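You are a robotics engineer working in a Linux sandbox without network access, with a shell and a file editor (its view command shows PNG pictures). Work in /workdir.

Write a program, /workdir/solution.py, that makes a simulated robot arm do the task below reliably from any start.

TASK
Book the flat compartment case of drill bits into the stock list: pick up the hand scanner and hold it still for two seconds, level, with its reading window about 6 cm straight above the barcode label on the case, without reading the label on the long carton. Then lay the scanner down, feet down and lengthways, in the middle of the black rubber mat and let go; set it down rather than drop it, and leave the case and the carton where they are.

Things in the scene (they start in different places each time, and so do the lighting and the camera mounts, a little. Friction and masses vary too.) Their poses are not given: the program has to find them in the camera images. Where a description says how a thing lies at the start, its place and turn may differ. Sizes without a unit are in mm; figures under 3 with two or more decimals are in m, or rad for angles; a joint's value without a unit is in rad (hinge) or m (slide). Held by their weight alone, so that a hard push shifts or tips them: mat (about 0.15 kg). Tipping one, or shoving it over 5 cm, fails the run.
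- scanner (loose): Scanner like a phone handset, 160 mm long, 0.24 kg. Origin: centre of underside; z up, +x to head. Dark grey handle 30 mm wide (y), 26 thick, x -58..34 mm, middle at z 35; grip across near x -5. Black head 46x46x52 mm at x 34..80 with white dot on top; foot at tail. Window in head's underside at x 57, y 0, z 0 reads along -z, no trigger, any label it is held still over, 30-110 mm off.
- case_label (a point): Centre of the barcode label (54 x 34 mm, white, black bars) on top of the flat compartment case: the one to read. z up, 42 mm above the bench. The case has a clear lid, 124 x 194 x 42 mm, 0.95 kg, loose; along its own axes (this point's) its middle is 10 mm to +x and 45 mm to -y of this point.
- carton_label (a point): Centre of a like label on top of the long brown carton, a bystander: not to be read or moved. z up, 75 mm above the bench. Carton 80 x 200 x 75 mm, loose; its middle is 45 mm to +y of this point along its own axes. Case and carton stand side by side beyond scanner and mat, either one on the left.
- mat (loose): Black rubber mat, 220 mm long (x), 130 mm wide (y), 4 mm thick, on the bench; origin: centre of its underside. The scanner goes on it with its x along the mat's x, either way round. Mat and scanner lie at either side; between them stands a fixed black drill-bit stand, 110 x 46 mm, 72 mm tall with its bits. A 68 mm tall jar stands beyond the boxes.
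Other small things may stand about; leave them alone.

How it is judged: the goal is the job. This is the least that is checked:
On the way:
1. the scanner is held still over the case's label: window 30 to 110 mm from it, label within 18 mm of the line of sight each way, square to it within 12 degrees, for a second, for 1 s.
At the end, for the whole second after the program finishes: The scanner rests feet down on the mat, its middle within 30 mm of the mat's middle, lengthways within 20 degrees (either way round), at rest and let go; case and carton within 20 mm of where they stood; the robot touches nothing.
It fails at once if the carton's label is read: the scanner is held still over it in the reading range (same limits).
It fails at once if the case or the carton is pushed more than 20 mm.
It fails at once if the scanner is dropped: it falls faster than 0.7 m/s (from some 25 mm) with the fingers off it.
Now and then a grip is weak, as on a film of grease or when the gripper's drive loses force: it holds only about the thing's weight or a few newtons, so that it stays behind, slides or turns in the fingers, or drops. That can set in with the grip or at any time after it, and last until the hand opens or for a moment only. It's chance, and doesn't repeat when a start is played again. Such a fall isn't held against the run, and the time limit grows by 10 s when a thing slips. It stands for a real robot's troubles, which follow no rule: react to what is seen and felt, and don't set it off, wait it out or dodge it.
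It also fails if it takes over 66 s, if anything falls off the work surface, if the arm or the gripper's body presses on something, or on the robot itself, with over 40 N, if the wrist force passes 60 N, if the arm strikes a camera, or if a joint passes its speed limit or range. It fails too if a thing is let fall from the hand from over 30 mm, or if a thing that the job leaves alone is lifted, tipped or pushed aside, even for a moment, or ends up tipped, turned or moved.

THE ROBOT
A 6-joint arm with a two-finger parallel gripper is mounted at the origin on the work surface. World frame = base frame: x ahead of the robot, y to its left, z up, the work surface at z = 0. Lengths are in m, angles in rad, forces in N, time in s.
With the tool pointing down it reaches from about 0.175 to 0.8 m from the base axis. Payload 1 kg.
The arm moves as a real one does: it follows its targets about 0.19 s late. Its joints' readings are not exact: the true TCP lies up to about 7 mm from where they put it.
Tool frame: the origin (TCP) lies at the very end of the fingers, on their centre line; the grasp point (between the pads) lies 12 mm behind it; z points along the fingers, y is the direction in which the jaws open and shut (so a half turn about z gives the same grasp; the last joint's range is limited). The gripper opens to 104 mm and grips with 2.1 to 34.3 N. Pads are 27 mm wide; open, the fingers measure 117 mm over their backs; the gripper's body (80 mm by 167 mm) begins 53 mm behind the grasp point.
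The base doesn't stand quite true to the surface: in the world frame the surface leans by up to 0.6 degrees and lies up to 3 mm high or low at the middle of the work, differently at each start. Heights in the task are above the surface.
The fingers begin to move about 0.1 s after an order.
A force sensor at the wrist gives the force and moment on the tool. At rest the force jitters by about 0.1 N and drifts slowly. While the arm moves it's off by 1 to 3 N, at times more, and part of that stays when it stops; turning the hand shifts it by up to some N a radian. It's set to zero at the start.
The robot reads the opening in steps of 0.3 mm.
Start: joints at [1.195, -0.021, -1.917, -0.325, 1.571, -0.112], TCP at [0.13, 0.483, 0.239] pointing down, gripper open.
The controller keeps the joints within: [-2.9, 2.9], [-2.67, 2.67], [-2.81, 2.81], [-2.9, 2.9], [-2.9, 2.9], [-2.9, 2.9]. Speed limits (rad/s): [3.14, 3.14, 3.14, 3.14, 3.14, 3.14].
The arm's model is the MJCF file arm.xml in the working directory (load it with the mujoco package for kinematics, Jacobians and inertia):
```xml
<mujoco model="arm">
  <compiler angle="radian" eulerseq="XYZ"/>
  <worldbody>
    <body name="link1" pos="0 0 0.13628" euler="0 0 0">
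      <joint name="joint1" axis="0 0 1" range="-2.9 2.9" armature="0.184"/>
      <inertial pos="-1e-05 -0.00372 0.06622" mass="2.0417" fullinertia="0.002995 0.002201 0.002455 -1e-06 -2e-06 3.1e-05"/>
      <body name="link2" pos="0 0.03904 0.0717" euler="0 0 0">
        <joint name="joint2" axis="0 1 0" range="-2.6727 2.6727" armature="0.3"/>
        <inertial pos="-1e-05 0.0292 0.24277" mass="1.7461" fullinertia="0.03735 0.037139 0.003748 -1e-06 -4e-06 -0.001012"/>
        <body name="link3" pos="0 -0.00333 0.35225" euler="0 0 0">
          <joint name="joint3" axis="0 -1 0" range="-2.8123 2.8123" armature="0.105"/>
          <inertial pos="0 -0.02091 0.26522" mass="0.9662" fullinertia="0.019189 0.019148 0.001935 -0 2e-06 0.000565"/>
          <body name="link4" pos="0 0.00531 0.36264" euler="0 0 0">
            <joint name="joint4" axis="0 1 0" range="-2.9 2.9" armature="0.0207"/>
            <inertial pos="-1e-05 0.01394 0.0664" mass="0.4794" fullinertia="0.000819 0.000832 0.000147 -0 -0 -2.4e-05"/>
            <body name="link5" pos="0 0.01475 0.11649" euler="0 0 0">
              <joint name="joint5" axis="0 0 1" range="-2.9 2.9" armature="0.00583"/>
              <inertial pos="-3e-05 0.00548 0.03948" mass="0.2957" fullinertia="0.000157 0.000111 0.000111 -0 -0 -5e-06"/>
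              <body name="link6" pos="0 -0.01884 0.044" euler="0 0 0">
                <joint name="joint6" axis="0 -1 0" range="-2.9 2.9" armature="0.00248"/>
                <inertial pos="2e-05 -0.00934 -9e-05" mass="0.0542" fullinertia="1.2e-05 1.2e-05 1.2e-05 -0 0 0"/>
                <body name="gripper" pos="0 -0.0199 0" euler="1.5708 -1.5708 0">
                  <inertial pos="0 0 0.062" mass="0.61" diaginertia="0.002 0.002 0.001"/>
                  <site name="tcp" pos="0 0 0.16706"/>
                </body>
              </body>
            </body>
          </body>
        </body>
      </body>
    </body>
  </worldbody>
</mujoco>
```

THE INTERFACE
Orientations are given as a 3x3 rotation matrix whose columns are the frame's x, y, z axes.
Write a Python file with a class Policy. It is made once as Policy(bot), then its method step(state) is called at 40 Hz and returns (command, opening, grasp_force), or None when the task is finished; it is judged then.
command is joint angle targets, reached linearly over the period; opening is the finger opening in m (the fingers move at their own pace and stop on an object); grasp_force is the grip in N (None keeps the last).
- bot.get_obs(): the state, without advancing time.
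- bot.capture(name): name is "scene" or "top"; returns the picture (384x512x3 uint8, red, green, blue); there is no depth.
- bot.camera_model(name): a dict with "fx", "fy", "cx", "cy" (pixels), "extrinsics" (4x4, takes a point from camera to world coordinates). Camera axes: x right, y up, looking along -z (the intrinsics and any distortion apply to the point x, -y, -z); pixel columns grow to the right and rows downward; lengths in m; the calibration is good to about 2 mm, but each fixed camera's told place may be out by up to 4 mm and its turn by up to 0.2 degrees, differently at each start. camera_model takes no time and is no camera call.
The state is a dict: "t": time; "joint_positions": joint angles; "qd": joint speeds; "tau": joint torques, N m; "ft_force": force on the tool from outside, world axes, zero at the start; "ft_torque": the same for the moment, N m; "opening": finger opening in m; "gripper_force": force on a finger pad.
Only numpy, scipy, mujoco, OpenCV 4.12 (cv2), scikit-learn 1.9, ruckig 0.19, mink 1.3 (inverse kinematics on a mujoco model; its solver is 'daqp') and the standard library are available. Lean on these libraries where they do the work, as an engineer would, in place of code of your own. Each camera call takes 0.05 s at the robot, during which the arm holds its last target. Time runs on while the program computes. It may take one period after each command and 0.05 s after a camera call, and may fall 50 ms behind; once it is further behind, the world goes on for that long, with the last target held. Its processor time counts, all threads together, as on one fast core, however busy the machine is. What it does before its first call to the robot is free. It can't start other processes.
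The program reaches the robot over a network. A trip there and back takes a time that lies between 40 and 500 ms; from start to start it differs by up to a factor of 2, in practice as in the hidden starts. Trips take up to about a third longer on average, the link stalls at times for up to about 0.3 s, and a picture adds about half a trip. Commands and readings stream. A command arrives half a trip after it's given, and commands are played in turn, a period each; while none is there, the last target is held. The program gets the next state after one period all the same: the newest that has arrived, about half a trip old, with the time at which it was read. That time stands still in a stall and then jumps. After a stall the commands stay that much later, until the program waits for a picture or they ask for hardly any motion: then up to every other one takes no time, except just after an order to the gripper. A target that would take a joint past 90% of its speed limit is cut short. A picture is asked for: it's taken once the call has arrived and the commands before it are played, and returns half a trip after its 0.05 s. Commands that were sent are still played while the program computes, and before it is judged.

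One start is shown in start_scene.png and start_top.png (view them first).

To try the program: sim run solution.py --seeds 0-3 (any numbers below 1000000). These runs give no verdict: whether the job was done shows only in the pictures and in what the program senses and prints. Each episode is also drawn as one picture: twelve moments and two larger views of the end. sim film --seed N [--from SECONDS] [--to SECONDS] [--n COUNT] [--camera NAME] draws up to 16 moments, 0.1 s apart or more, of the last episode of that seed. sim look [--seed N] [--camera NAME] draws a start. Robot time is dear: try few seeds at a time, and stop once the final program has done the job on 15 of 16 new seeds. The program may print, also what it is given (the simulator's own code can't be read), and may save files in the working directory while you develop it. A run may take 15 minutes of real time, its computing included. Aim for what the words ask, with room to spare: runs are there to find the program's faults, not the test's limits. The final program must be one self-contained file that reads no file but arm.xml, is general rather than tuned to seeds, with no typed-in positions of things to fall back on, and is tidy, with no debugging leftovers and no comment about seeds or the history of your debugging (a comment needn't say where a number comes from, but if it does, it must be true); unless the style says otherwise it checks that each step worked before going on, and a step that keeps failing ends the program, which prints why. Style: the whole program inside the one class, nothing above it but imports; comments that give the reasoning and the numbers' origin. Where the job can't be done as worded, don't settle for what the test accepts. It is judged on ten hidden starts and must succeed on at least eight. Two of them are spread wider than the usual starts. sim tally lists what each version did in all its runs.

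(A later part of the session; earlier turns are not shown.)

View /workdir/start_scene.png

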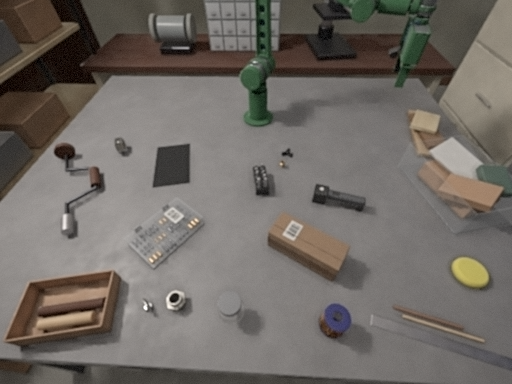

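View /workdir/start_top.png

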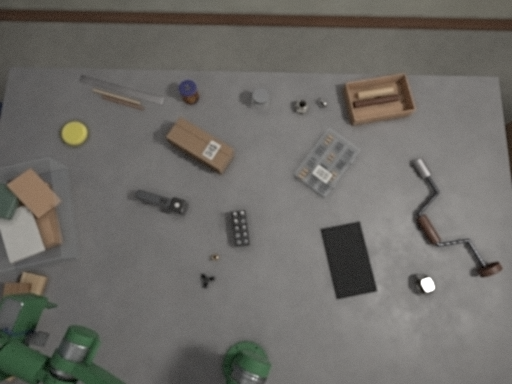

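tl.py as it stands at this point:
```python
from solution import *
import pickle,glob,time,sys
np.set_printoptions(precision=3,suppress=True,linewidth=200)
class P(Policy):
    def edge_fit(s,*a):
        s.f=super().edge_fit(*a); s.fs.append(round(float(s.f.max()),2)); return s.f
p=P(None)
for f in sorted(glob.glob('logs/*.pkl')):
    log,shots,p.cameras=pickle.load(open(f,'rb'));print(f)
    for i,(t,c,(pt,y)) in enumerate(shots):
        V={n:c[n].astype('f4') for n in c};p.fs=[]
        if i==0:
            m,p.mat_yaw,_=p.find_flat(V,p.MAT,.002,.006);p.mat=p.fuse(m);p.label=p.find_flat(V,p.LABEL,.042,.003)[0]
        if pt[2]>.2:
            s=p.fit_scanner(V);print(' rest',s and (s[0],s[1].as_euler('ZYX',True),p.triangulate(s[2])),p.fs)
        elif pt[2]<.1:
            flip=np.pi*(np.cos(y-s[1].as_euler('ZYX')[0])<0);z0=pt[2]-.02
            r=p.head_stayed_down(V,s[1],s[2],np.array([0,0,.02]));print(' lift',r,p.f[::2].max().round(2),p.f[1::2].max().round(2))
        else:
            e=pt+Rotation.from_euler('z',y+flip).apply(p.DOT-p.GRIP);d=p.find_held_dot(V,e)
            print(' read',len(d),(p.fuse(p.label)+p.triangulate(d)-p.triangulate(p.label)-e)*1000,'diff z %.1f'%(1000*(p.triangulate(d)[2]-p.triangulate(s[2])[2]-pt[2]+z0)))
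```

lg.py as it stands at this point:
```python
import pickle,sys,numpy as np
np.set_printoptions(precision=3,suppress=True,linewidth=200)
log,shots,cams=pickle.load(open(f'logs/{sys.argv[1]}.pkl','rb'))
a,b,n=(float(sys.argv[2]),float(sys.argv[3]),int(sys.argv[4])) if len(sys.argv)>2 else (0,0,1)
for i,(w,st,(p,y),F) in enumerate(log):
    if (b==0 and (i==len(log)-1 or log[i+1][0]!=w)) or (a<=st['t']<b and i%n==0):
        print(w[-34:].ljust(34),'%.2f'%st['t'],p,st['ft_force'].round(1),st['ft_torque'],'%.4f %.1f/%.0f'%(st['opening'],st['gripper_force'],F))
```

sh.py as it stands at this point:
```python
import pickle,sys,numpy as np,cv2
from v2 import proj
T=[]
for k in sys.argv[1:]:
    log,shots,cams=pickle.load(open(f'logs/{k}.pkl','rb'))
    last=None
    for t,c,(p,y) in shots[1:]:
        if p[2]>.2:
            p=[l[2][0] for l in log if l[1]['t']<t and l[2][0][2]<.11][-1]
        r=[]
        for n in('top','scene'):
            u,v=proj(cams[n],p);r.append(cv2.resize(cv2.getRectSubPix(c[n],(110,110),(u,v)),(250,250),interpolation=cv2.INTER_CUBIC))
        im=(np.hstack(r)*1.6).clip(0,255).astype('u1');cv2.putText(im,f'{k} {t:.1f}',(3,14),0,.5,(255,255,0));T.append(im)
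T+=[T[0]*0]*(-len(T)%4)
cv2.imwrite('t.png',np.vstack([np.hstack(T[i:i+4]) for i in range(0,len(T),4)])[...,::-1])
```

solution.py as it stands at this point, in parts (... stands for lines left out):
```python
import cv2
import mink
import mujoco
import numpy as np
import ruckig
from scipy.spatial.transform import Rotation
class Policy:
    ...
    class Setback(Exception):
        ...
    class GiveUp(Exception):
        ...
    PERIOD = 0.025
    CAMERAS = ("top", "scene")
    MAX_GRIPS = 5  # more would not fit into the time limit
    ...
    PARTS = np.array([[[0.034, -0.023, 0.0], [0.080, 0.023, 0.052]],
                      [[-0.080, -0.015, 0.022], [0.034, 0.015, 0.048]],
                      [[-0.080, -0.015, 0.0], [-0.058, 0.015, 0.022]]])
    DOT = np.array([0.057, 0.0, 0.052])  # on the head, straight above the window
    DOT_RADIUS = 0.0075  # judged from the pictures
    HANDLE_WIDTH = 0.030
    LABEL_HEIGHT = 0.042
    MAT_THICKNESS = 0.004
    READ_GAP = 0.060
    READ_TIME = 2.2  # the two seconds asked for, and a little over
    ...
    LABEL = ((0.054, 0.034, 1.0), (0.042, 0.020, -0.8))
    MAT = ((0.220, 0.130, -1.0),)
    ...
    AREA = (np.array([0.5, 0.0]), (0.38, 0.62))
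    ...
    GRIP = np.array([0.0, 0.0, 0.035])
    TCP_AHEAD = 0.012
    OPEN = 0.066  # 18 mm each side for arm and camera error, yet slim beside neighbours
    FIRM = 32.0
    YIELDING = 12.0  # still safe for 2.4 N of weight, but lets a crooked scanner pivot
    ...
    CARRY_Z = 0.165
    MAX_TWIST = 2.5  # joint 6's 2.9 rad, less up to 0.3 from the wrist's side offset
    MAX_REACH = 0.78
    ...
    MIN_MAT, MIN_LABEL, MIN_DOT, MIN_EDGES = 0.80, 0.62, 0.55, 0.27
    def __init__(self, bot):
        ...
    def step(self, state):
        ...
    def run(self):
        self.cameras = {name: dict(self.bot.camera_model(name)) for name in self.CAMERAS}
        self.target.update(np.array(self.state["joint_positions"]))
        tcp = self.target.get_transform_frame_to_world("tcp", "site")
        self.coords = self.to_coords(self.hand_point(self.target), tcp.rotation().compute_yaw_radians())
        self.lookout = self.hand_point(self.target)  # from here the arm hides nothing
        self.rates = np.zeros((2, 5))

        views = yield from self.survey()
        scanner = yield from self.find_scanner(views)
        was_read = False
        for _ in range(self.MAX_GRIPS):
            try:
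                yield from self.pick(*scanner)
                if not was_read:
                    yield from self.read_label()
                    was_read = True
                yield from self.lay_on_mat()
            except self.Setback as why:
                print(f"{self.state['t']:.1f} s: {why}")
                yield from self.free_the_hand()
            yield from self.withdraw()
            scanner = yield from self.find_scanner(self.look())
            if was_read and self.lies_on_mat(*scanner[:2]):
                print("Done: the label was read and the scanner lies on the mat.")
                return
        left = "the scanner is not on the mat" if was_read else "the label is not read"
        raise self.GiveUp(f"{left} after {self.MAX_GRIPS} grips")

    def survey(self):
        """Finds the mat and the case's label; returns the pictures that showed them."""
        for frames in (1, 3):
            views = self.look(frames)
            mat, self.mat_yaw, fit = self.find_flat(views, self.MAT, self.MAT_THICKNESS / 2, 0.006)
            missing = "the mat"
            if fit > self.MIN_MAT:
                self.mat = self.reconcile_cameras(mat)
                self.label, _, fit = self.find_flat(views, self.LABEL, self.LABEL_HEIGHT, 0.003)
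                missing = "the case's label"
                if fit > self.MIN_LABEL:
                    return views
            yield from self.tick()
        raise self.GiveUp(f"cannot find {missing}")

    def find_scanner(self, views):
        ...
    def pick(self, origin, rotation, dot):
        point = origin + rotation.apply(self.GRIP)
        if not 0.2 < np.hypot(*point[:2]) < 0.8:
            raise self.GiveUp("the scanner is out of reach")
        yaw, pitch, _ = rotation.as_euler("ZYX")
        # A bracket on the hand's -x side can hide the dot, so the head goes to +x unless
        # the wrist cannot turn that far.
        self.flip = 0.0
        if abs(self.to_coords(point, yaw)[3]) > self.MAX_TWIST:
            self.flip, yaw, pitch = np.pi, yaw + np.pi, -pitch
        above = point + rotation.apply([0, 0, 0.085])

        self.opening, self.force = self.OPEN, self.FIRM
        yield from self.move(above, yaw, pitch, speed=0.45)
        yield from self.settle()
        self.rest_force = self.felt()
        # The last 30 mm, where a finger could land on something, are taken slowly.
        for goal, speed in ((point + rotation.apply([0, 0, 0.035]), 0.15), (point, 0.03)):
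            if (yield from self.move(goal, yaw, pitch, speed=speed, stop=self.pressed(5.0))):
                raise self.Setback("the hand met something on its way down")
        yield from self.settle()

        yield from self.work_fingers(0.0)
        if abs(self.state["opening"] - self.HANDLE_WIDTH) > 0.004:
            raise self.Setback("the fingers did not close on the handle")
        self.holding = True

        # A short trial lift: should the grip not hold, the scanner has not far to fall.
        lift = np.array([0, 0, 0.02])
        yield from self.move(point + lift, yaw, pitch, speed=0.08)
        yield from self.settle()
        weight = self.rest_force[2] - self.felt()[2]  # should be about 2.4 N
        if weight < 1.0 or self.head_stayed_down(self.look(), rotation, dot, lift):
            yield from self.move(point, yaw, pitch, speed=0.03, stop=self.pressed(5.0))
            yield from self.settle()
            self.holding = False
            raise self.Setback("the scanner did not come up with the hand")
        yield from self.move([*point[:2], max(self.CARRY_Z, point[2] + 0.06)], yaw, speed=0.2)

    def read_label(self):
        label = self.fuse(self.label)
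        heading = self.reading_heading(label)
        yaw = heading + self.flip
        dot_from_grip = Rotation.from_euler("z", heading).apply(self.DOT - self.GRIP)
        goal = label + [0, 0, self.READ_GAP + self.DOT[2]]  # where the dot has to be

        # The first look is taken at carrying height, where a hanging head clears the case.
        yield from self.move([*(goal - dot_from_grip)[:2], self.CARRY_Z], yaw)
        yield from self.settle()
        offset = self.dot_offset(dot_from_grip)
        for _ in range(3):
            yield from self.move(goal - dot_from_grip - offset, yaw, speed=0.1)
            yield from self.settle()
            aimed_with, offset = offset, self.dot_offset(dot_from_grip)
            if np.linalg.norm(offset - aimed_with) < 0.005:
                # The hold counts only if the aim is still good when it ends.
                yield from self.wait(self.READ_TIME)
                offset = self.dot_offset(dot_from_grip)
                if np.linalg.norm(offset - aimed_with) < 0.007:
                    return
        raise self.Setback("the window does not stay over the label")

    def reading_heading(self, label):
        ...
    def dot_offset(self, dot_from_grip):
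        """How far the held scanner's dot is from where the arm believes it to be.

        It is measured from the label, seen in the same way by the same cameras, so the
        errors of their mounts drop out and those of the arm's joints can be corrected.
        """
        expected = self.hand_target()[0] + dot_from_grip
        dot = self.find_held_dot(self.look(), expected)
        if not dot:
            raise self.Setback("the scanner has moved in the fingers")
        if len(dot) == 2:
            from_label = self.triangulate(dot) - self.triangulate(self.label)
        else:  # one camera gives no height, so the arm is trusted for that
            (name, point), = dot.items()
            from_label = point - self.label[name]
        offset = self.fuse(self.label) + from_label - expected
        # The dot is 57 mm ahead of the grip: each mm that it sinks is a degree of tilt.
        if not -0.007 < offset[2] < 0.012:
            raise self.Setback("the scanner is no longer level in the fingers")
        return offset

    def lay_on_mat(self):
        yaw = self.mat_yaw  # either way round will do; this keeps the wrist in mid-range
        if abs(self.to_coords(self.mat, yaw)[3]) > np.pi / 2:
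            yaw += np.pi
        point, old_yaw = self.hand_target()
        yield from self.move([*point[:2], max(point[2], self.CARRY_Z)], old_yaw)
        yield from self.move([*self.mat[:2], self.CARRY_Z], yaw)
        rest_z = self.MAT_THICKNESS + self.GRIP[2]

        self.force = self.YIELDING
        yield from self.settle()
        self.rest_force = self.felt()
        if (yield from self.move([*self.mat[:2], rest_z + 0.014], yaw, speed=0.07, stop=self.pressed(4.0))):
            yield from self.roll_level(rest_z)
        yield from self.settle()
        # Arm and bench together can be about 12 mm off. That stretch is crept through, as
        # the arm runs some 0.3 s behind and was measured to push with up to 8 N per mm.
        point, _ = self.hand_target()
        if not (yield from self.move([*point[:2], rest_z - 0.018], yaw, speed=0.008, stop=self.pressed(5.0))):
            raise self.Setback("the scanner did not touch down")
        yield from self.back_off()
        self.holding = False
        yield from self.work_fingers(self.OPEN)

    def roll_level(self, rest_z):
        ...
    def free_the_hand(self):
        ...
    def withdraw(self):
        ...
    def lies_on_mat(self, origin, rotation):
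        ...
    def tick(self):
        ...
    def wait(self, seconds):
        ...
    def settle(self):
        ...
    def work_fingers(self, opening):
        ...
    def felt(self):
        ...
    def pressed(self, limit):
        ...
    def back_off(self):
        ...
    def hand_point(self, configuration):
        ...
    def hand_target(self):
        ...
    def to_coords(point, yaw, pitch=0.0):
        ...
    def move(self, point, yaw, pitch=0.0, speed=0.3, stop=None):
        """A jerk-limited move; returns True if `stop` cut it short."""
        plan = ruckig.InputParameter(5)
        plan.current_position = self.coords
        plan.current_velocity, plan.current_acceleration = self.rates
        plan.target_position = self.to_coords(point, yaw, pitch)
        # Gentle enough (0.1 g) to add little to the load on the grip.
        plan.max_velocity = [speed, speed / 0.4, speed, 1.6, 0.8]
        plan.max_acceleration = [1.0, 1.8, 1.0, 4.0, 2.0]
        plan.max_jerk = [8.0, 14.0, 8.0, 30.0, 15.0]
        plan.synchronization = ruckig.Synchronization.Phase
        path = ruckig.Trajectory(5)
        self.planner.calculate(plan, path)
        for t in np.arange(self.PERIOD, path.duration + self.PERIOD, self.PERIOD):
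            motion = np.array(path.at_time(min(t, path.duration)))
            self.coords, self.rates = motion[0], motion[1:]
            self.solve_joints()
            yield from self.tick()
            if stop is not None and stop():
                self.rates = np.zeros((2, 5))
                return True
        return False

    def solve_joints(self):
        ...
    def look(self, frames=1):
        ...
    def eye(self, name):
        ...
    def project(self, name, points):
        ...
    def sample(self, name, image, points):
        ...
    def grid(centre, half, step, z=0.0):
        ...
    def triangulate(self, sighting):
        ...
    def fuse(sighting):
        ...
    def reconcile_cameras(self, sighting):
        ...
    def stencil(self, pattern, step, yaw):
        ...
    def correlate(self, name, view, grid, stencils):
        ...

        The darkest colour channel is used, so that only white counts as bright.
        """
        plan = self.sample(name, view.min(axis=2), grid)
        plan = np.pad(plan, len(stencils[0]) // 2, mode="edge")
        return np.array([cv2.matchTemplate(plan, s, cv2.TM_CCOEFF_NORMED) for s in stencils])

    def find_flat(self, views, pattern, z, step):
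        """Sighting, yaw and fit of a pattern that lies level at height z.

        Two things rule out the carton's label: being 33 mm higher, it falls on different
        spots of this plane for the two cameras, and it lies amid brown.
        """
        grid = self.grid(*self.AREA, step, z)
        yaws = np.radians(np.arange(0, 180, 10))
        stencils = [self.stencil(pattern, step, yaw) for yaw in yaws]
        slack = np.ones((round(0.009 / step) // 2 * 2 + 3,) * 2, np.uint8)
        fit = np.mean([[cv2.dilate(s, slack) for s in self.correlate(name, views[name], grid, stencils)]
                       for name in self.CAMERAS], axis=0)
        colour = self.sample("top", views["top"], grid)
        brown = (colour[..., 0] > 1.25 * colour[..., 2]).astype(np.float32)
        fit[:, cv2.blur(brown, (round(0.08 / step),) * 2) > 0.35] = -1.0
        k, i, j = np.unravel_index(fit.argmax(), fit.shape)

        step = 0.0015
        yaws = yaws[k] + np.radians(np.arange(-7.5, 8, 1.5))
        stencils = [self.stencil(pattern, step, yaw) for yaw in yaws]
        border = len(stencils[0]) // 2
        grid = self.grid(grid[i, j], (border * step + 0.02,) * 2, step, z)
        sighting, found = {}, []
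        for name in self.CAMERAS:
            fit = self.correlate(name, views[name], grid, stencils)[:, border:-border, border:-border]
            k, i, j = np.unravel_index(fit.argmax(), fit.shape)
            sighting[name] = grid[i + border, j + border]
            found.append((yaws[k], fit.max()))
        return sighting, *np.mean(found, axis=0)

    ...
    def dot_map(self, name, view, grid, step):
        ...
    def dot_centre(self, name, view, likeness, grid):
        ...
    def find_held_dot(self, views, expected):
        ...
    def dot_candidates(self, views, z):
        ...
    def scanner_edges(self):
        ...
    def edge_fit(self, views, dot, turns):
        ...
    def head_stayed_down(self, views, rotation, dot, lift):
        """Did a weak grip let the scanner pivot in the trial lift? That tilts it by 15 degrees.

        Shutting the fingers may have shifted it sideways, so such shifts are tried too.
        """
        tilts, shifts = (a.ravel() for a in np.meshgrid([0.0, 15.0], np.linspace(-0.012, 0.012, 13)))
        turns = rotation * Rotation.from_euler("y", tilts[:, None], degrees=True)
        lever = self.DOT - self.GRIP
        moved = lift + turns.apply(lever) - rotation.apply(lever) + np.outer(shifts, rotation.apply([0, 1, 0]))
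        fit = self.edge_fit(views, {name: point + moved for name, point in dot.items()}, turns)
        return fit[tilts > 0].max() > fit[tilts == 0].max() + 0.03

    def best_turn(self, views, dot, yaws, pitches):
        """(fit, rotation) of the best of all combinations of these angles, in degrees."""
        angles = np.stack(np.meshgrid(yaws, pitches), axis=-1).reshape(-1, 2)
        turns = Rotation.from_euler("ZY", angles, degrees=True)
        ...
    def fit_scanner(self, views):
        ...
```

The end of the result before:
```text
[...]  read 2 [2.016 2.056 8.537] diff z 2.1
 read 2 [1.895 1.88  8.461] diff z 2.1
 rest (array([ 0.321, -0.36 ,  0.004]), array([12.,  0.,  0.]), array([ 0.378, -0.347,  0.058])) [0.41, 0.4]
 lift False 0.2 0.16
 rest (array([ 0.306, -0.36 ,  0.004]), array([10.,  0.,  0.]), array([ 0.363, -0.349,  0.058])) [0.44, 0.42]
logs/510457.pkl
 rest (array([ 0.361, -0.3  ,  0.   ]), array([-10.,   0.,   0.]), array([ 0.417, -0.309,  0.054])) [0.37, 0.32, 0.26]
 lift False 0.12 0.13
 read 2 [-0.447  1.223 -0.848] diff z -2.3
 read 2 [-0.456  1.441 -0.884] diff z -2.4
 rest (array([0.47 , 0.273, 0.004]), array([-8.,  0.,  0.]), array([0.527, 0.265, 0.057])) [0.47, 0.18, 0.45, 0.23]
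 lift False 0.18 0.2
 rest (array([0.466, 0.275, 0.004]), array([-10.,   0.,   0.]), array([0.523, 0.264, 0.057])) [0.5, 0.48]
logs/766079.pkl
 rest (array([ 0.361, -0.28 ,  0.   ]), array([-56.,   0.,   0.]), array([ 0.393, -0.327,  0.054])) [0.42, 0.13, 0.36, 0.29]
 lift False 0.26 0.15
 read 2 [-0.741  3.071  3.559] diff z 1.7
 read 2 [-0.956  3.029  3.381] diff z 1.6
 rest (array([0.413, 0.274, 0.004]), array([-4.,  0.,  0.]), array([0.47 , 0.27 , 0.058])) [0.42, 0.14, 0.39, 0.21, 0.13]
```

```bash
cd /workdir; cat > edlib.py <<'E'
s=open('solution.py').read()
def cut(a,b,new):
    global s
    i=s.index(a); j=s.index(b,i) if b else len(s)
    s=s[:i]+new+s[j:]
def rep(a,b):
    global s
    assert s.count(a)==1,a
    s=s.replace(a,b)
def done(): open('solution.py','w').write(s)
E
python - <<'E'
from edlib import *
rep('''        fit = self.edge_fit(views, {name: point + moved for name, point in dot.items()}, turns)
        return fit[tilts > 0].max() > fit[tilts == 0].max() + 0.03
''','''        fit = self.edge_fit(views, {name: point + moved for name, point in dot.items()}, turns)
        # Seen end on, the edges hardly tell; the dot then does, if the hand does not hide it.
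        for name, seen in self.find_held_dot(views, self.fuse(dot) + lift / 2).items():
            pixels = np.linalg.norm(self.project(name, dot[name] + moved) - self.project(name, seen), axis=-1)
            fit += 0.1 * np.exp(-(pixels / 2) ** 2)
        return fit[tilts > 0].max() > fit[tilts == 0].max() + 0.04
''')
rep('''        self.holding = True
''','''        self.holding = True
        self.pick_height_error = (self.triangulate(dot) - origin - rotation.apply(self.DOT))[2]
''')
cut("        if len(dot) == 2:","    def lay_on_mat",'''        label = self.fuse(self.label)
        if len(dot) == 1:  # one camera gives no height, so the arm is trusted for that
            (name, point), = dot.items()
            return point - self.label[name] + label - expected
        point, label_error = self.triangulate(dot), self.triangulate(self.label) - label
        # The dot is 57 mm ahead of the grip: each mm that it sinks is a degree of tilt. The
        # bench leans and the cameras err, so heights at pick and label both serve as datum.
        risen = point[2] - expected[2] - (self.pick_height_error + label_error[2]) / 2
        if not -0.0055 < risen < 0.010:
            raise self.Setback("the scanner is no longer level in the fingers")
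        return point - label_error - expected

''')
done()
E
cat > wrap.txt <<'E'

import pickle
Base=Policy
class Policy(Base):
    def __init__(s,bot):
        super().__init__(bot); s.log=[]; s.shots=[]; s.saved=0; s.n=0
    def where(s):
        g=s.job; n=[]
        while g is not None: n.append(g.gi_code.co_name); g=g.gi_yieldfrom
        return '/'.join(n[1:-1])
    def step(s,st):
        try: r=super().step(st)
        except Exception:
            s.save(); raise
        if r is None: s.save(); return None
        s.log.append((s.where(),dict(st),s.hand_target(),s.force))
        if st['t']>65+s.saved: s.saved+=10; s.save()
        return s.inject(r,st)
    def inject(s,r,st): return r
    def save(s):
        k='%06d'%(abs(s.bot.camera_model('top')['extrinsics'][0,3]*1e9)%1e6); print('id',k)
        pickle.dump((s.log,s.shots,s.cameras),open(f'logs/{k}.pkl','wb'))
    def look(s,frames=1):
        v=super().look(frames); s.shots.append((s.state['t'],{n:v[n].astype('u1') for n in v},s.hand_target())); return v
    def dot_offset(s,*a):
        m=super().dot_offset(*a); print('  t %.1f offset'%s.state['t'],(m*1000).round(1),'cams',s.nd); return m
    def find_held_dot(s,*a):
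        d=super().find_held_dot(*a); s.nd=len(d); return d
    def edge_fit(s,*a):
        s.f=super().edge_fit(*a); return s.f
    def head_stayed_down(s,*a):
        r=super().head_stayed_down(*a); print('  lift level/tilted %.2f %.2f'%(s.f[::2].max(),s.f[1::2].max())); return r
    def fit_scanner(s,v):
        r=super().fit_scanner(v)
        if r: print('  t %.1f scanner'%s.state['t'],r[0].round(3),r[1].as_euler('ZYX',True).round(),'off mat',((r[0]-s.mat)*1000).round()[:2],round(np.degrees(s.mat_yaw)))
        return r
E
python tl.py | grep lift; cat solution.py wrap.txt > dev.py; sim run dev.py --seeds 12-19 | grep -v -E "drawn|printed"
```

```text
 lift False 0.3 0.22
 lift False 0.19 0.09
 lift False 0.4 0.26
 lift False 0.38 0.23
 lift False 0.23 0.11
 lift False 0.33 0.2
 lift False 0.37 0.24
 lift False 0.22 0.22
 lift False 0.34 0.3
 lift False 0.36 0.19
seed 12: ran (27.24 s, 1.58 s of it while the program computed)
  peaks (forces smoothed over 0.04 s; joint_speed as a share of its limit): {'wrist_N': 12.78, 'joint_speed': 0.51}
      t 0.0 scanner [0.328 0.299 0.   ] [-132.    0.    0.] off mat [-124.  574.] 168
      lift level/tilted 0.50 0.30
      t 9.9 offset [ 4.1 -3.8  0.4] cams 2
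      t 11.2 offset [ 4.8 -3.8  0.9] cams 2
      t 13.7 offset [ 4.5 -3.8  0.5] cams 2
      t 24.7 scanner [ 0.451 -0.275  0.004] [168.   0.   0.] off mat [-1.  0.] 168
    Done: the label was read and the scanner lies on the mat.
    id 929611
seed 13: ran (28.74 s, 1.48 s of it while the program computed)
  peaks (forces smoothed over 0.04 s; joint_speed as a share of its limit): {'wrist_N': 26.88, 'joint_speed': 0.51}
      t 0.0 scanner [0.388 0.353 0.   ] [-174.    0.    0.] off mat [  8. 669.] 166
      lift level/tilted 0.08 0.05
      t 10.8 offset [ 2.4 -0.1  0.3] cams 2
      t 12.1 offset [ 3.3 -1.1  0.3] cams 2
      t 14.7 offset [ 3.3 -0.9  0.6] cams 2
      t 26.4 scanner [ 0.38  -0.316  0.004] [166.   0.   0.] off mat [0. 1.] 166
    Done: the label was read and the scanner lies on the mat.
    id 562102
seed 14: ran (27.51 s, 1.19 s of it while the program computed)
  peaks (forces smoothed over 0.04 s; joint_speed as a share of its limit): {'wrist_N': 15.59, 'joint_speed': 0.54}
      t 0.0 scanner [0.506 0.308 0.   ] [22.  0.  0.] off mat [ 26. 468.] 6
      lift level/tilted 0.24 0.15
      t 9.8 offset [-3.9  3.4  0.8] cams 2
      t 11.1 offset [-3.4  3.3  0.9] cams 2
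      t 13.7 offset [-3.5  3.1  0.7] cams 2
      t 25.3 scanner [ 0.481 -0.159  0.004] [6. 0. 0.] off mat [1. 0.] 6
    Done: the label was read and the scanner lies on the mat.
    id 073006
seed 15: ran (28.07 s, 0.9 s of it while the program computed)
  peaks (forces smoothed over 0.04 s; joint_speed as a share of its limit): {'wrist_N': 23.7, 'joint_speed': 0.53}
      t 0.0 scanner [ 0.487 -0.27   0.   ] [-154.    0.    0.] off mat [  53. -451.] -4
      lift level/tilted 0.29 0.22
      t 12.3 offset [2.1 6.3 1.6] cams 2
      t 13.5 offset [3.  6.5 1.9] cams 2
      t 16.0 offset [2.7 6.3 1.6] cams 2
      t 26.2 scanner [0.441 0.182 0.004] [-4.  0.  0.] off mat [6. 1.] -4
    Done: the label was read and the scanner lies on the mat.
    id 339428
seed 16: ran (25.67 s, 0.88 s of it while the program computed)
  peaks (forces smoothed over 0.04 s; joint_speed as a share of its limit): {'wrist_N': 14.05, 'joint_speed': 0.52}
      t 0.0 scanner [0.48  0.125 0.   ] [-34.   0.   0.] off mat [-12. 286.] 10
      lift level/tilted 0.40 0.26
      t 9.5 offset [0.4 0.9 3.1] cams 2
      t 10.7 offset [0.8 0.9 3.6] cams 2
      t 13.1 offset [0.7 0.9 3.4] cams 2
      t 23.7 scanner [ 0.492 -0.163  0.004] [10.  0.  0.] off mat [ 0. -3.] 10
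    Done: the label was read and the scanner lies on the mat.
    id 416101
seed 17: ran (27.77 s, 1.62 s of it while the program computed)
  peaks (forces smoothed over 0.04 s; joint_speed as a share of its limit): {'wrist_N': 16.57, 'joint_speed': 0.51}
      t 0.0 scanner [ 0.505 -0.308  0.   ] [-12.   0.   0.] off mat [  86. -553.] 3
      lift level/tilted 0.23 0.11
      t 12.1 offset [-1.2  3.  -2.2] cams 2
      t 13.3 offset [-0.7  3.4 -2.2] cams 2
      t 15.8 offset [-0.8  3.4 -2.2] cams 2
      t 25.6 scanner [0.419 0.25  0.004] [2. 0. 0.] off mat [-0.  6.] 3
    Done: the label was read and the scanner lies on the mat.
    id 692650
seed 18: ran (27.96 s, 1.19 s of it while the program computed)
  peaks (forces smoothed over 0.04 s; joint_speed as a share of its limit): {'wrist_N': 11.43, 'joint_speed': 0.54}
      t 0.0 scanner [0.44  0.238 0.   ] [-78.   0.   0.] off mat [109. 571.] 2
      lift level/tilted 0.49 0.28
      t 9.7 offset [1. 1. 1.] cams 2
      t 10.8 offset [ 1.7 -0.9  1.6] cams 2
      t 13.3 offset [ 1.3 -0.8  1.3] cams 2
      t 25.7 scanner [ 0.336 -0.332  0.004] [2. 0. 0.] off mat [5. 0.] 2
    Done: the label was read and the scanner lies on the mat.
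    id 194720
seed 19: ran (29.07 s, 1.57 s of it while the program computed)
  peaks (forces smoothed over 0.04 s; joint_speed as a share of its limit): {'wrist_N': 6.08, 'joint_speed': 0.52}
      t 0.0 scanner [0.417 0.29  0.   ] [6. 0. 0.] off mat [ 17. 604.] 2
      lift level/tilted 0.35 0.20
      t 10.7 offset [0.4 4.4 0.9] cams 2
      t 11.9 offset [0.8 4.4 1.1] cams 2
      t 14.5 offset [0.7 4.3 1.1] cams 2
      t 26.7 scanner [ 0.401 -0.313  0.004] [2. 0. 0.] off mat [1. 1.] 2
    Done: the label was read and the scanner lies on the mat.
    id 910351
8 run
```

```bash
cd /workdir; cat > inj.py <<'E'
import sys,subprocess
kind,where,delay,seeds=sys.argv[1:5]
src=open('solution.py').read()+open('wrap.txt').read()+f'''
    def inject(s,r,st):
        if s.n>=0 and (s.n>0 or s.where().startswith({where!r})): s.n+=1
        k=s.n-{float(delay)}*40
        if k>0:
            if r[1]>.05 and k>20: s.n=-1; return r
            if {kind!r}=='weak': return r[0],r[1],2.1
            if k<12: return r[0],.036,r[2]
        return r
'''
f=f'inj_{kind}_{seeds}.py';open(f,'w').write(src)
print('==',sys.argv[1:]);print(''.join(l for l in subprocess.run(['sim','run',f,'--seeds',seeds],capture_output=True,text=True).stdout.splitlines(True) if 'printed' not in l))
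E
python inj.py weak pick/work 0 20; python inj.py weak read_label 0.5 21; python inj.py drop read_label 1.0 22;  python inj.py drop read_label/wait 0.5 23
```

```text
== ['weak', 'pick/work', '0', '20']
seed 20: ran (36.74 s, 1.43 s of it while the program computed)
  peaks (forces smoothed over 0.04 s; joint_speed as a share of its limit): {'wrist_N': 26.58, 'joint_speed': 0.54}
      t 0.0 scanner [0.446 0.267 0.   ] [70.  0.  0.] off mat [ 75. 492.] 14
    6.4 s: the scanner has slipped out of the fingers
      t 9.9 scanner [0.448 0.267 0.   ] [70.  0.  0.] off mat [ 77. 491.] 14
      lift level/tilted 0.40 0.20
      t 19.6 offset [ 1.5 -2.7 -0.6] cams 2
      t 20.7 offset [ 1.9 -2.9 -0.3] cams 2
      t 23.1 offset [ 1.8 -2.9 -0.8] cams 2
      t 34.6 scanner [ 0.374 -0.23   0.004] [14.  0.  0.] off mat [ 3. -5.] 14
    Done: the label was read and the scanner lies on the mat.
    id 302239
seed 20 drawn, picture: /workdir/pics/film_49_20.png
1 run

== ['weak', 'read_label', '0.5', '21']
seed 21: ran (51.4 s, 1.86 s of it while the program computed)
  peaks (forces smoothed over 0.04 s; joint_speed as a share of its limit): {'wrist_N': 15.04, 'joint_speed': 0.53}
      t 0.0 scanner [ 0.472 -0.237  0.   ] [172.   0.   0.] off mat [  92. -468.] 168
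      lift level/tilted 0.11 0.09
    11.0 s: the scanner is no longer level in the fingers
      t 22.2 scanner [0.379 0.237 0.004] [168.   0.   0.] off mat [-1.  6.] 168
      lift level/tilted 0.13 0.10
      t 34.6 offset [3.2 3.1 8.5] cams 2
      t 36.0 offset [3.7 3.3 8.6] cams 2
      t 38.5 offset [3.6 3.3 8.3] cams 2
      t 49.3 scanner [0.384 0.237 0.004] [-12.   0.   0.] off mat [4. 5.] 168
    Done: the label was read and the scanner lies on the mat.
    id 754955
seed 21 drawn, picture: /workdir/pics/film_50_21.png
1 run

== ['drop', 'read_label', '1.0', '22']
seed 22: ran (41.39 s, 2.51 s of it while the program computed)
  peaks (forces smoothed over 0.04 s; joint_speed as a share of its limit): {'wrist_N': 14.76, 'joint_speed': 0.51}
      t 0.0 scanner [0.415 0.319 0.   ] [160.   0.   0.] off mat [100. 646.] 10
      lift level/tilted 0.13 0.09
    11.0 s: the scanner has slipped out of the fingers
      t 14.9 scanner [0.525 0.009 0.   ] [102.   0.   0.] off mat [211. 336.] 10
      lift level/tilted 0.40 0.26
      t 24.9 offset [-0.3  0.4  0.6] cams 2
      t 26.2 offset [0.  0.  0.7] cams 2
      t 28.8 offset [-0.2  0.   0.7] cams 2
      t 39.0 scanner [ 0.314 -0.328  0.004] [10.  0.  0.] off mat [ 0. -2.] 10
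    Done: the label was read and the scanner lies on the mat.
    id 826639
seed 22 drawn, picture: /workdir/pics/film_51_22.png
1 run

== ['drop', 'read_label/wait', '0.5', '23']
seed 23: ran (20.97 s, 1.83 s of it while the program computed)
  peaks (forces smoothed over 0.04 s; joint_speed as a share of its limit): {'wrist_N': 3.7, 'joint_speed': 0.5}
      t 0.0 scanner [ 0.47  -0.148  0.   ] [-38.   0.   0.] off mat [   2. -420.] 172
      lift level/tilted 0.25 0.12
      t 10.9 offset [-1.  -4.9  2.7] cams 2
      t 12.1 offset [-0.3 -3.8  2.9] cams 2
    13.5 s: the scanner has slipped out of the fingers
    Giving up: cannot find the scanner with its dot upwards
    id 935231
seed 23 drawn, picture: /workdir/pics/film_52_23.png
1 run
```

```bash
cd /workdir; python sh.py 935231 754955 826639; python lg.py 754955 | head -32; python lg.py 302239 | grep -A3 back_off
```

View /workdir/t.png

View /workdir/pics/film_52_23.png

```text
pick/move                          3.38 [ 0.472 -0.237  0.12 ] [-0.4 -0.7 -0.5] [-0.05   0.021  0.003] 0.0661 0.0/32
pick/settle                        3.76 [ 0.472 -0.237  0.12 ] [-0.   0.1  0.1] [-0.013 -0.004 -0.   ] 0.0661 0.0/32
pick/move                          5.69 [ 0.472 -0.237  0.035] [0.1 0.1 0.2] [-0.011  0.003 -0.003] 0.0661 0.0/32
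pick/settle                        6.09 [ 0.472 -0.237  0.035] [ 0.  -0.1  0.1] [-0.01  -0.01  -0.001] 0.0661 0.0/32
pick/work_fingers                  6.64 [ 0.472 -0.237  0.035] [-0.3 -0.   0.8] [-0.008  0.051  0.003] 0.0300 31.9/32
pick/move                          7.09 [ 0.472 -0.237  0.055] [-0.2 -0.2 -2.9] [-0.037 -0.029 -0.003] 0.0300 31.9/32
pick/settle                        7.61 [ 0.472 -0.237  0.055] [ 0.1 -0.3 -2. ] [-0.011 -0.029  0.003] 0.0300 31.9/32
pick/move                          8.78 [ 0.472 -0.237  0.165] [-0.   0.1 -3.2] [-0.013 -0.024  0.006] 0.0300 31.9/32
read_label/move                    10.24 [0.693 0.126 0.165] [-0.7 -2.  -1.7] [0.008 0.052 0.006] 0.0300 2.1/32
read_label/settle                  10.97 [0.693 0.126 0.165] [-0.1  0.1 -2. ] [ 0.013  0.021 -0.01 ] 0.0300 2.1/32
free_the_hand/lay_on_mat/move      13.42 [0.38  0.231 0.165] [-0.   0.4 -2.5] [-0.012  0.028 -0.01 ] 0.0300 2.1/32
free_the_hand/lay_on_mat/settle    14.09 [0.38  0.231 0.165] [ 0.4 -0.4 -2. ] [-0.009 -0.012  0.011] 0.0300 2.1/12
free_the_hand/lay_on_mat/move      15.88 [0.38  0.231 0.053] [ 0.7  0.2 -1.7] [-0.015 -0.004 -0.014] 0.0300 2.1/12
free_the_hand/lay_on_mat/settle    16.38 [0.38  0.231 0.053] [ 0.9 -0.5 -1. ] [-0.1   -0.044  0.015] 0.0300 2.1/12
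free_the_hand/lay_on_mat/move      18.19 [0.38  0.231 0.039] [-0.8 -0.6  2.2] [-0.19   0.171 -0.001] 0.0300 2.1/12
_the_hand/lay_on_mat/back_off/move 18.41 [0.38  0.231 0.041] [-0.9 -0.9  4.3] [-0.161  0.186  0.011] 0.0300 2.1/12
_the_hand/lay_on_mat/back_off/wait 18.62 [0.38  0.231 0.041] [1.6 0.3 1.5] [ 0.068 -0.351  0.009] 0.0300 2.1/12
e_the_hand/lay_on_mat/work_fingers 19.27 [0.38  0.231 0.041] [ 0.3 -0.4  0.1] [ 0.001 -0.005  0.004] 0.0661 0.0/12
free_the_hand/work_fingers         19.49 [0.38  0.231 0.041] [ 0.3 -0.1  0.2] [ 0.005  0.001 -0.001] 0.0661 0.0/12
withdraw/move                      21.73 [0.128 0.481 0.248] [-0.9  1.7  1.6] [0.026 0.034 0.002] 0.0661 0.0/12
withdraw/settle                    22.21 [0.128 0.481 0.248] [ 0.3 -0.2 -0. ] [0.01  0.004 0.01 ] 0.0661 0.0/12
pick/move                          25.11 [0.379 0.237 0.124] [-0.  -0.1  0.1] [-0.024  0.002  0.007] 0.0661 0.0/32
pick/settle                        25.76 [0.379 0.237 0.124] [-0.2 -0.1  0.1] [-0.016  0.015 -0.006] 0.0661 0.0/32
pick/move                          27.69 [0.379 0.237 0.039] [-0.2  0.1  0. ] [-0.014  0.007 -0.009] 0.0661 0.0/32
pick/settle                        28.08 [0.379 0.237 0.039] [-0.3 -0.3  0.1] [-0.01   0.01  -0.008] 0.0661 0.0/32
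pick/work_fingers                  28.60 [0.379 0.237 0.039] [-1.1 -0.7  1.5] [-0.149  0.196 -0.004] 0.0300 31.8/32
pick/move                          29.07 [0.379 0.237 0.059] [-0.1  0.2 -2.2] [-0.02   0.008  0.003] 0.0300 31.8/32
pick/settle                        29.87 [0.379 0.237 0.059] [-0.2 -0.1 -2.3] [-0.006  0.01  -0.   ] 0.0300 31.8/32
pick/move                          31.02 [0.379 0.237 0.165] [-0.3 -1.  -1.9] [-0.023 -0.013 -0.017] 0.0300 31.8/32
read_label/move                    33.93 [0.693 0.126 0.165] [-0.1 -0.5 -1.6] [-0.007 -0.015  0.002] 0.0300 31.8/32
read_label/settle                  34.63 [0.693 0.126 0.165] [-0.1 -0.3 -1.9] [ 0.005  0.013 -0.009] 0.0300 31.8/32
read_label/move                    35.52 [0.69  0.123 0.128] [ 0.4 -0.1 -1.3] [0.022 0.008 0.005] 0.0300 31.8/32
lay_on_mat/back_off/move           30.87 [ 0.371 -0.224  0.042] [-13.4   7.8  21.4] [1.696 2.358 0.046] 0.0300 12.0/12
lay_on_mat/back_off/wait           31.07 [ 0.371 -0.224  0.042] [-0.7 -0.1  4.4] [0.009 0.076 0.13 ] 0.0300 12.0/12
lay_on_mat/work_fingers            31.72 [ 0.371 -0.224  0.042] [ 0.7 -0.2 -0.2] [-0.    -0.01   0.015] 0.0661 0.0/12
withdraw/move                      33.97 [ 0.131 -0.481  0.249] [ 0.3 -1.3 -0.3] [-0.042  0.025  0.022] 0.0661 0.0/12
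withdraw/settle                    34.62 [ 0.131 -0.481  0.249] [ 0.3 -0.6 -0.1] [-0.024 -0.005  0.012] 0.0661 0.0/12
```

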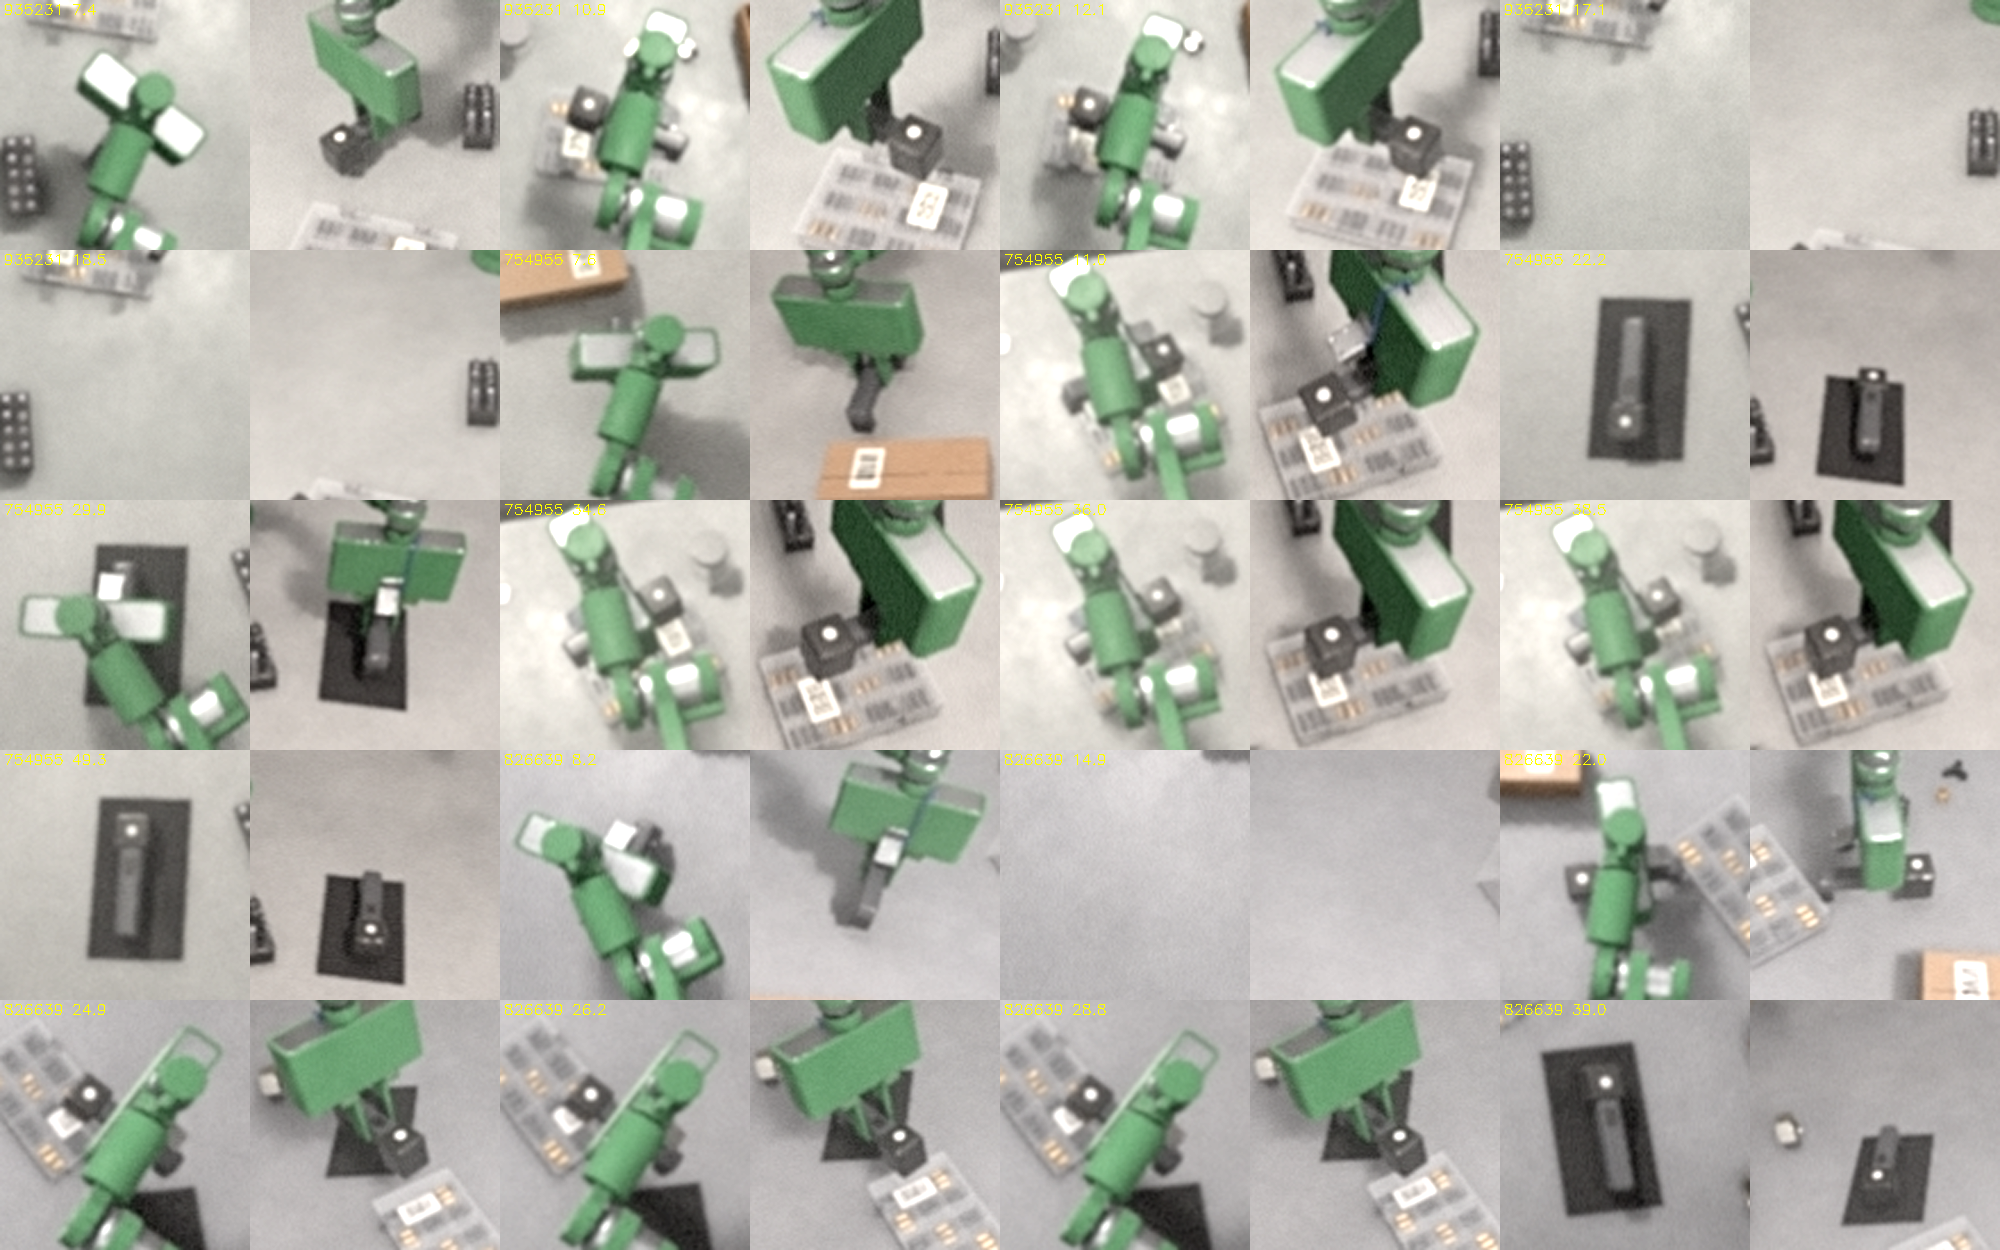

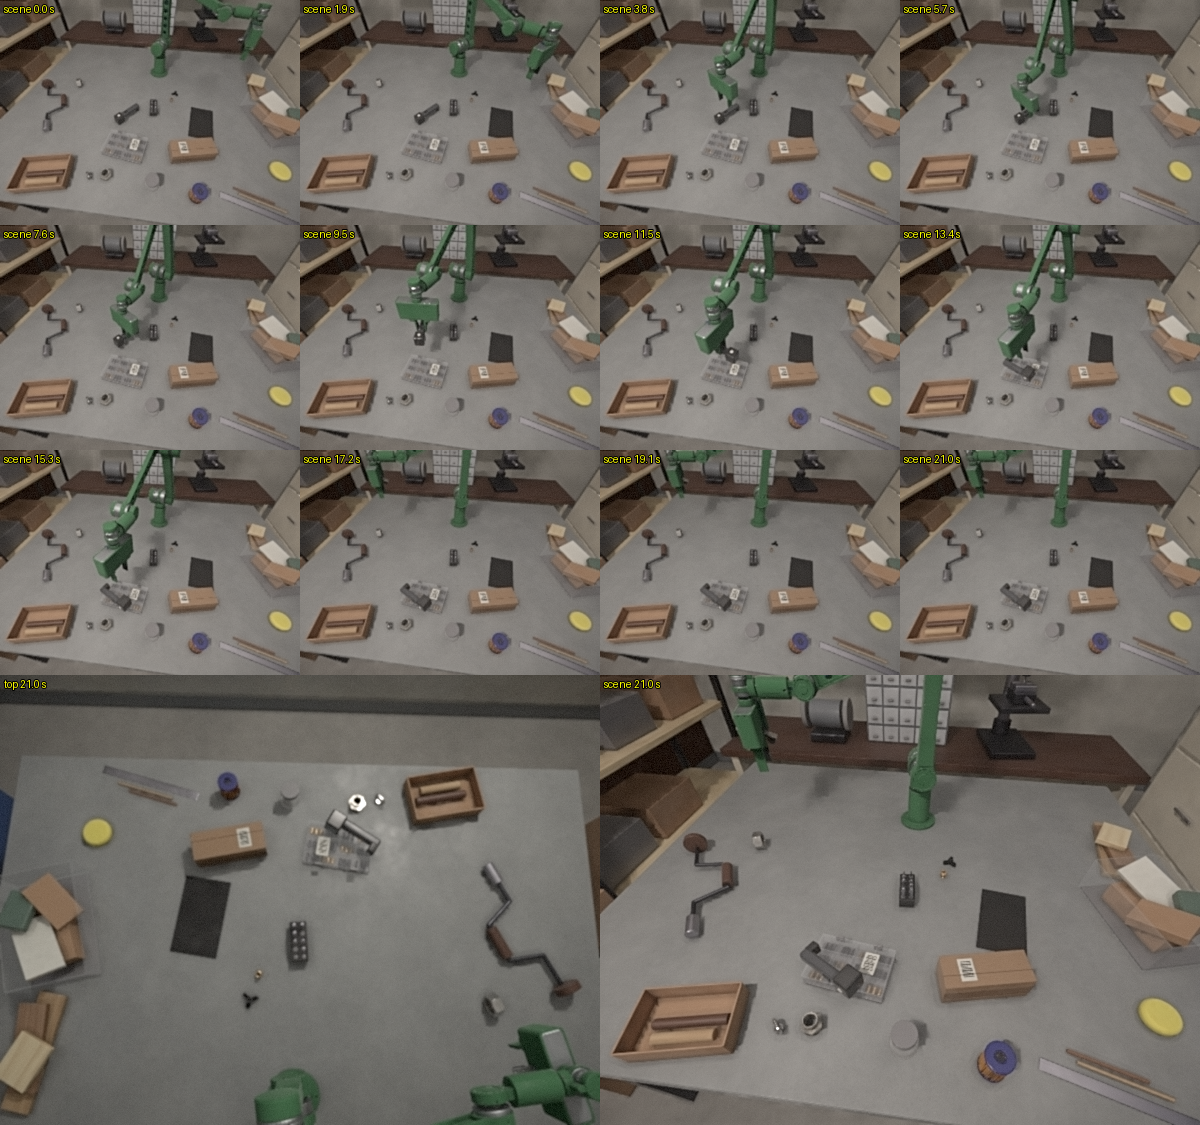

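```bash
cd /workdir; python - <<'E'
from edlib import *
cut("        self.force = self.YIELDING\n","        yield from self.back_off()",'''        # Even a scanner that has swung down in the fingers clears the mat from this height.
        yield from self.move([*self.mat[:2], rest_z + 0.07], yaw)
        self.force = self.YIELDING
        yield from self.settle()
        self.rest_force = self.felt()
        if (yield from self.move([*self.mat[:2], rest_z + 0.013], yaw, speed=0.05, stop=self.pressed(4.0))):
            yield from self.roll_level(rest_z)
        yield from self.settle()
        # Arm and bench together can be about 12 mm off. That stretch is crept through, as
        # the arm runs some 0.3 s behind and was measured to push with up to 8 N per mm.
        # A weak grip slides before the touch is felt, but by the end of the stroke the
        # scanner is down in any case; the cameras check the result afterwards.
        point, _ = self.hand_target()
        yield from self.move([*point[:2], rest_z - 0.014], yaw, speed=0.006, stop=self.pressed(4.5))
''')
rep("        self.rates = np.zeros((2, 5))\n\n","\n")
rep("        plan.current_velocity, plan.current_acceleration = self.rates\n","")
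rep('''            motion = np.array(path.at_time(min(t, path.duration)))
            self.coords, self.rates = motion[0], motion[1:]
''','''            self.coords = np.array(path.at_time(min(t, path.duration))[0])
''')
rep("                self.rates = np.zeros((2, 5))\n","")
rep("self.HANDLE_WIDTH) > 0.004:","self.HANDLE_WIDTH) > 0.0025:")
rep("risen < 0.010","risen < 0.011")
rep("1.25 * colour[..., 2])","1.25 * colour[..., 2] + 5.0)")
rep('''            scanner = yield from self.find_scanner(self.look())
''','''            views = self.look()
            mat, mat_yaw, fit = self.find_mat(views)
            if fit > self.MIN_MAT:  # it is loose, so the scanner may have nudged it
                self.mat, self.mat_yaw = self.fuse(mat), mat_yaw
            scanner = yield from self.find_scanner(views)
''')
rep("self.find_flat(views, self.MAT, self.MAT_THICKNESS / 2, 0.006)","self.find_mat(views)")
rep('''    def find_flat(''','''    def find_mat(self, views):
        """Its outline includes its sides, so it is matched at half its thickness."""
        return self.find_flat(views, self.MAT, self.MAT_THICKNESS / 2, 0.006)

    def find_flat(''')
done()
s=open('inj.py').read()
s=s.replace("            if k<12","            if {kind!r}=='swing': return r[0],r[1],(2.1 if k<30 else r[2])\n            if k<12")
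s=s.replace("        return r\n'''","""        return r
    def pick(s,o,R,d):
        if {kind!r}=='swing' and s.n==0: o=o+R.apply([-.012,0,0])
        yield from super().pick(o,R,d)
'''""")
open('inj.py','w').write(s)
E
python inj.py swing lay_on 0.8 24-25; python inj.py drop read_label/wait 0.5 26-27;  python inj.py drop lay_on 1.6 5
```

```text
== ['swing', 'lay_on', '0.8', '24-25']
seed 24: ran (44.75 s, 1.91 s of it while the program computed)
  peaks (forces smoothed over 0.04 s; joint_speed as a share of its limit): {'wrist_N': 23.04, 'joint_speed': 0.5}
      t 0.0 scanner [0.392 0.358 0.   ] [-138.    0.    0.] off mat [-50. 687.] 168
      lift level/tilted 0.27 0.15
      t 9.9 offset [11.3 -3.6  1. ] cams 2
      t 11.1 offset [11.1 -2.3 -0.6] cams 2
      t 13.6 offset [11.4 -3.8  0.3] cams 2
      t 25.2 scanner [ 0.54  -0.342  0.004] [170.   0.   0.] off mat [ 97. -13.] 168
      lift level/tilted 0.09 0.08
      t 42.4 scanner [ 0.444 -0.325  0.004] [170.   0.   0.] off mat [2. 4.] 168
    Done: the label was read and the scanner lies on the mat.
    id 635283
seed 25: ran (55.94 s, 2.48 s of it while the program computed)
  peaks (forces smoothed over 0.04 s; joint_speed as a share of its limit): {'wrist_N': 38.01, 'joint_speed': 0.47}
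      t 0.0 scanner [ 0.357 -0.372 -0.   ] [-118.    0.    0.] off mat [  90. -696.] 8
      lift level/tilted 0.26 0.19
      t 11.5 offset [ 4.5 -9.   0.5] cams 2
      t 12.9 offset [ 4.4 -7.8  0.4] cams 2
      t 15.3 offset [ 4.8 -8.6  0.2] cams 2
      t 24.5 scanner [0.17  0.313 0.004] [6. 0. 0.] off mat [-98. -11.] 8
      lift level/tilted 0.19 0.29
    32.7 s: the scanner did not come up with the hand
      t 35.8 scanner [0.169 0.315 0.004] [6. 0. 0.] off mat [-98.  -9.] 8
      lift level/tilted 0.32 0.18
      t 53.8 scanner [0.27  0.324 0.004] [8. 0. 0.] off mat [ 3. -0.] 8
    Done: the label was read and the scanner lies on the mat.
    id 645543
seed 24 drawn, picture: /workdir/pics/film_54_24.png
seed 25 drawn, picture: /workdir/pics/film_54_25.png
2 run

== ['drop', 'read_label/wait', '0.5', '26-27']
seed 26: ran (20.21 s, 1.32 s of it while the program computed)
  peaks (forces smoothed over 0.04 s; joint_speed as a share of its limit): {'wrist_N': 3.69, 'joint_speed': 0.51}
      t 0.0 scanner [ 0.342 -0.283  0.   ] [154.   0.   0.] off mat [-166. -590.] 170
      lift level/tilted 0.17 0.10
      t 11.0 offset [-0.6  0.9  3.1] cams 2
      t 12.3 offset [0.1 1.6 3.3] cams 2
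    13.6 s: the scanner has slipped out of the fingers
    Giving up: cannot find the scanner with its dot upwards
    id 552163
seed 27: ran (42.46 s, 2.52 s of it while the program computed)
  peaks (forces smoothed over 0.04 s; joint_speed as a share of its limit): {'wrist_N': 6.52, 'joint_speed': 0.57}
      t 0.0 scanner [0.527 0.174 0.   ] [-80.   0.   0.] off mat [177. 542.] 172
      lift level/tilted 0.45 0.22
      t 9.4 offset [2.7 0.5 1. ] cams 2
      t 10.6 offset [3.3 0.7 1.4] cams 2
    11.9 s: the scanner has slipped out of the fingers
      t 15.3 scanner [0.603 0.282 0.039] [-78. -20.   0.] off mat [254. 650.] 172
      lift level/tilted 0.39 0.14
      t 25.5 offset [-1.1  3.7 -6.2] cams 2
      t 26.6 offset [-0.6  3.4 -5.6] cams 2
      t 29.1 offset [-0.9  3.5 -6.1] cams 2
      t 40.2 scanner [ 0.351 -0.371  0.004] [-10.   0.   0.] off mat [ 2. -3.] 172
    Done: the label was read and the scanner lies on the mat.
    id 548475
seed 26 drawn, picture: /workdir/pics/film_56_26.png
seed 27 drawn, picture: /workdir/pics/film_56_27.png
2 run

== ['drop', 'lay_on', '1.6', '5']
seed 5: ran (26.11 s, 1.58 s of it while the program computed)
  peaks (forces smoothed over 0.04 s; joint_speed as a share of its limit): {'wrist_N': 3.68, 'joint_speed': 0.53}
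      t 0.0 scanner [0.421 0.118 0.   ] [148.   0.   0.] off mat [-71. 381.] 167
      lift level/tilted 0.20 0.15
      t 12.6 offset [ 0.4 -0.2  3.4] cams 2
      t 13.9 offset [ 1.1 -0.3  4.2] cams 2
      t 16.4 offset [ 1.1 -0.2  3.9] cams 2
    18.9 s: the scanner has slipped out of the fingers
    Giving up: cannot find the scanner with its dot upwards
    id 360284
seed 5 drawn, picture: /workdir/pics/film_57_5.png
1 run
```

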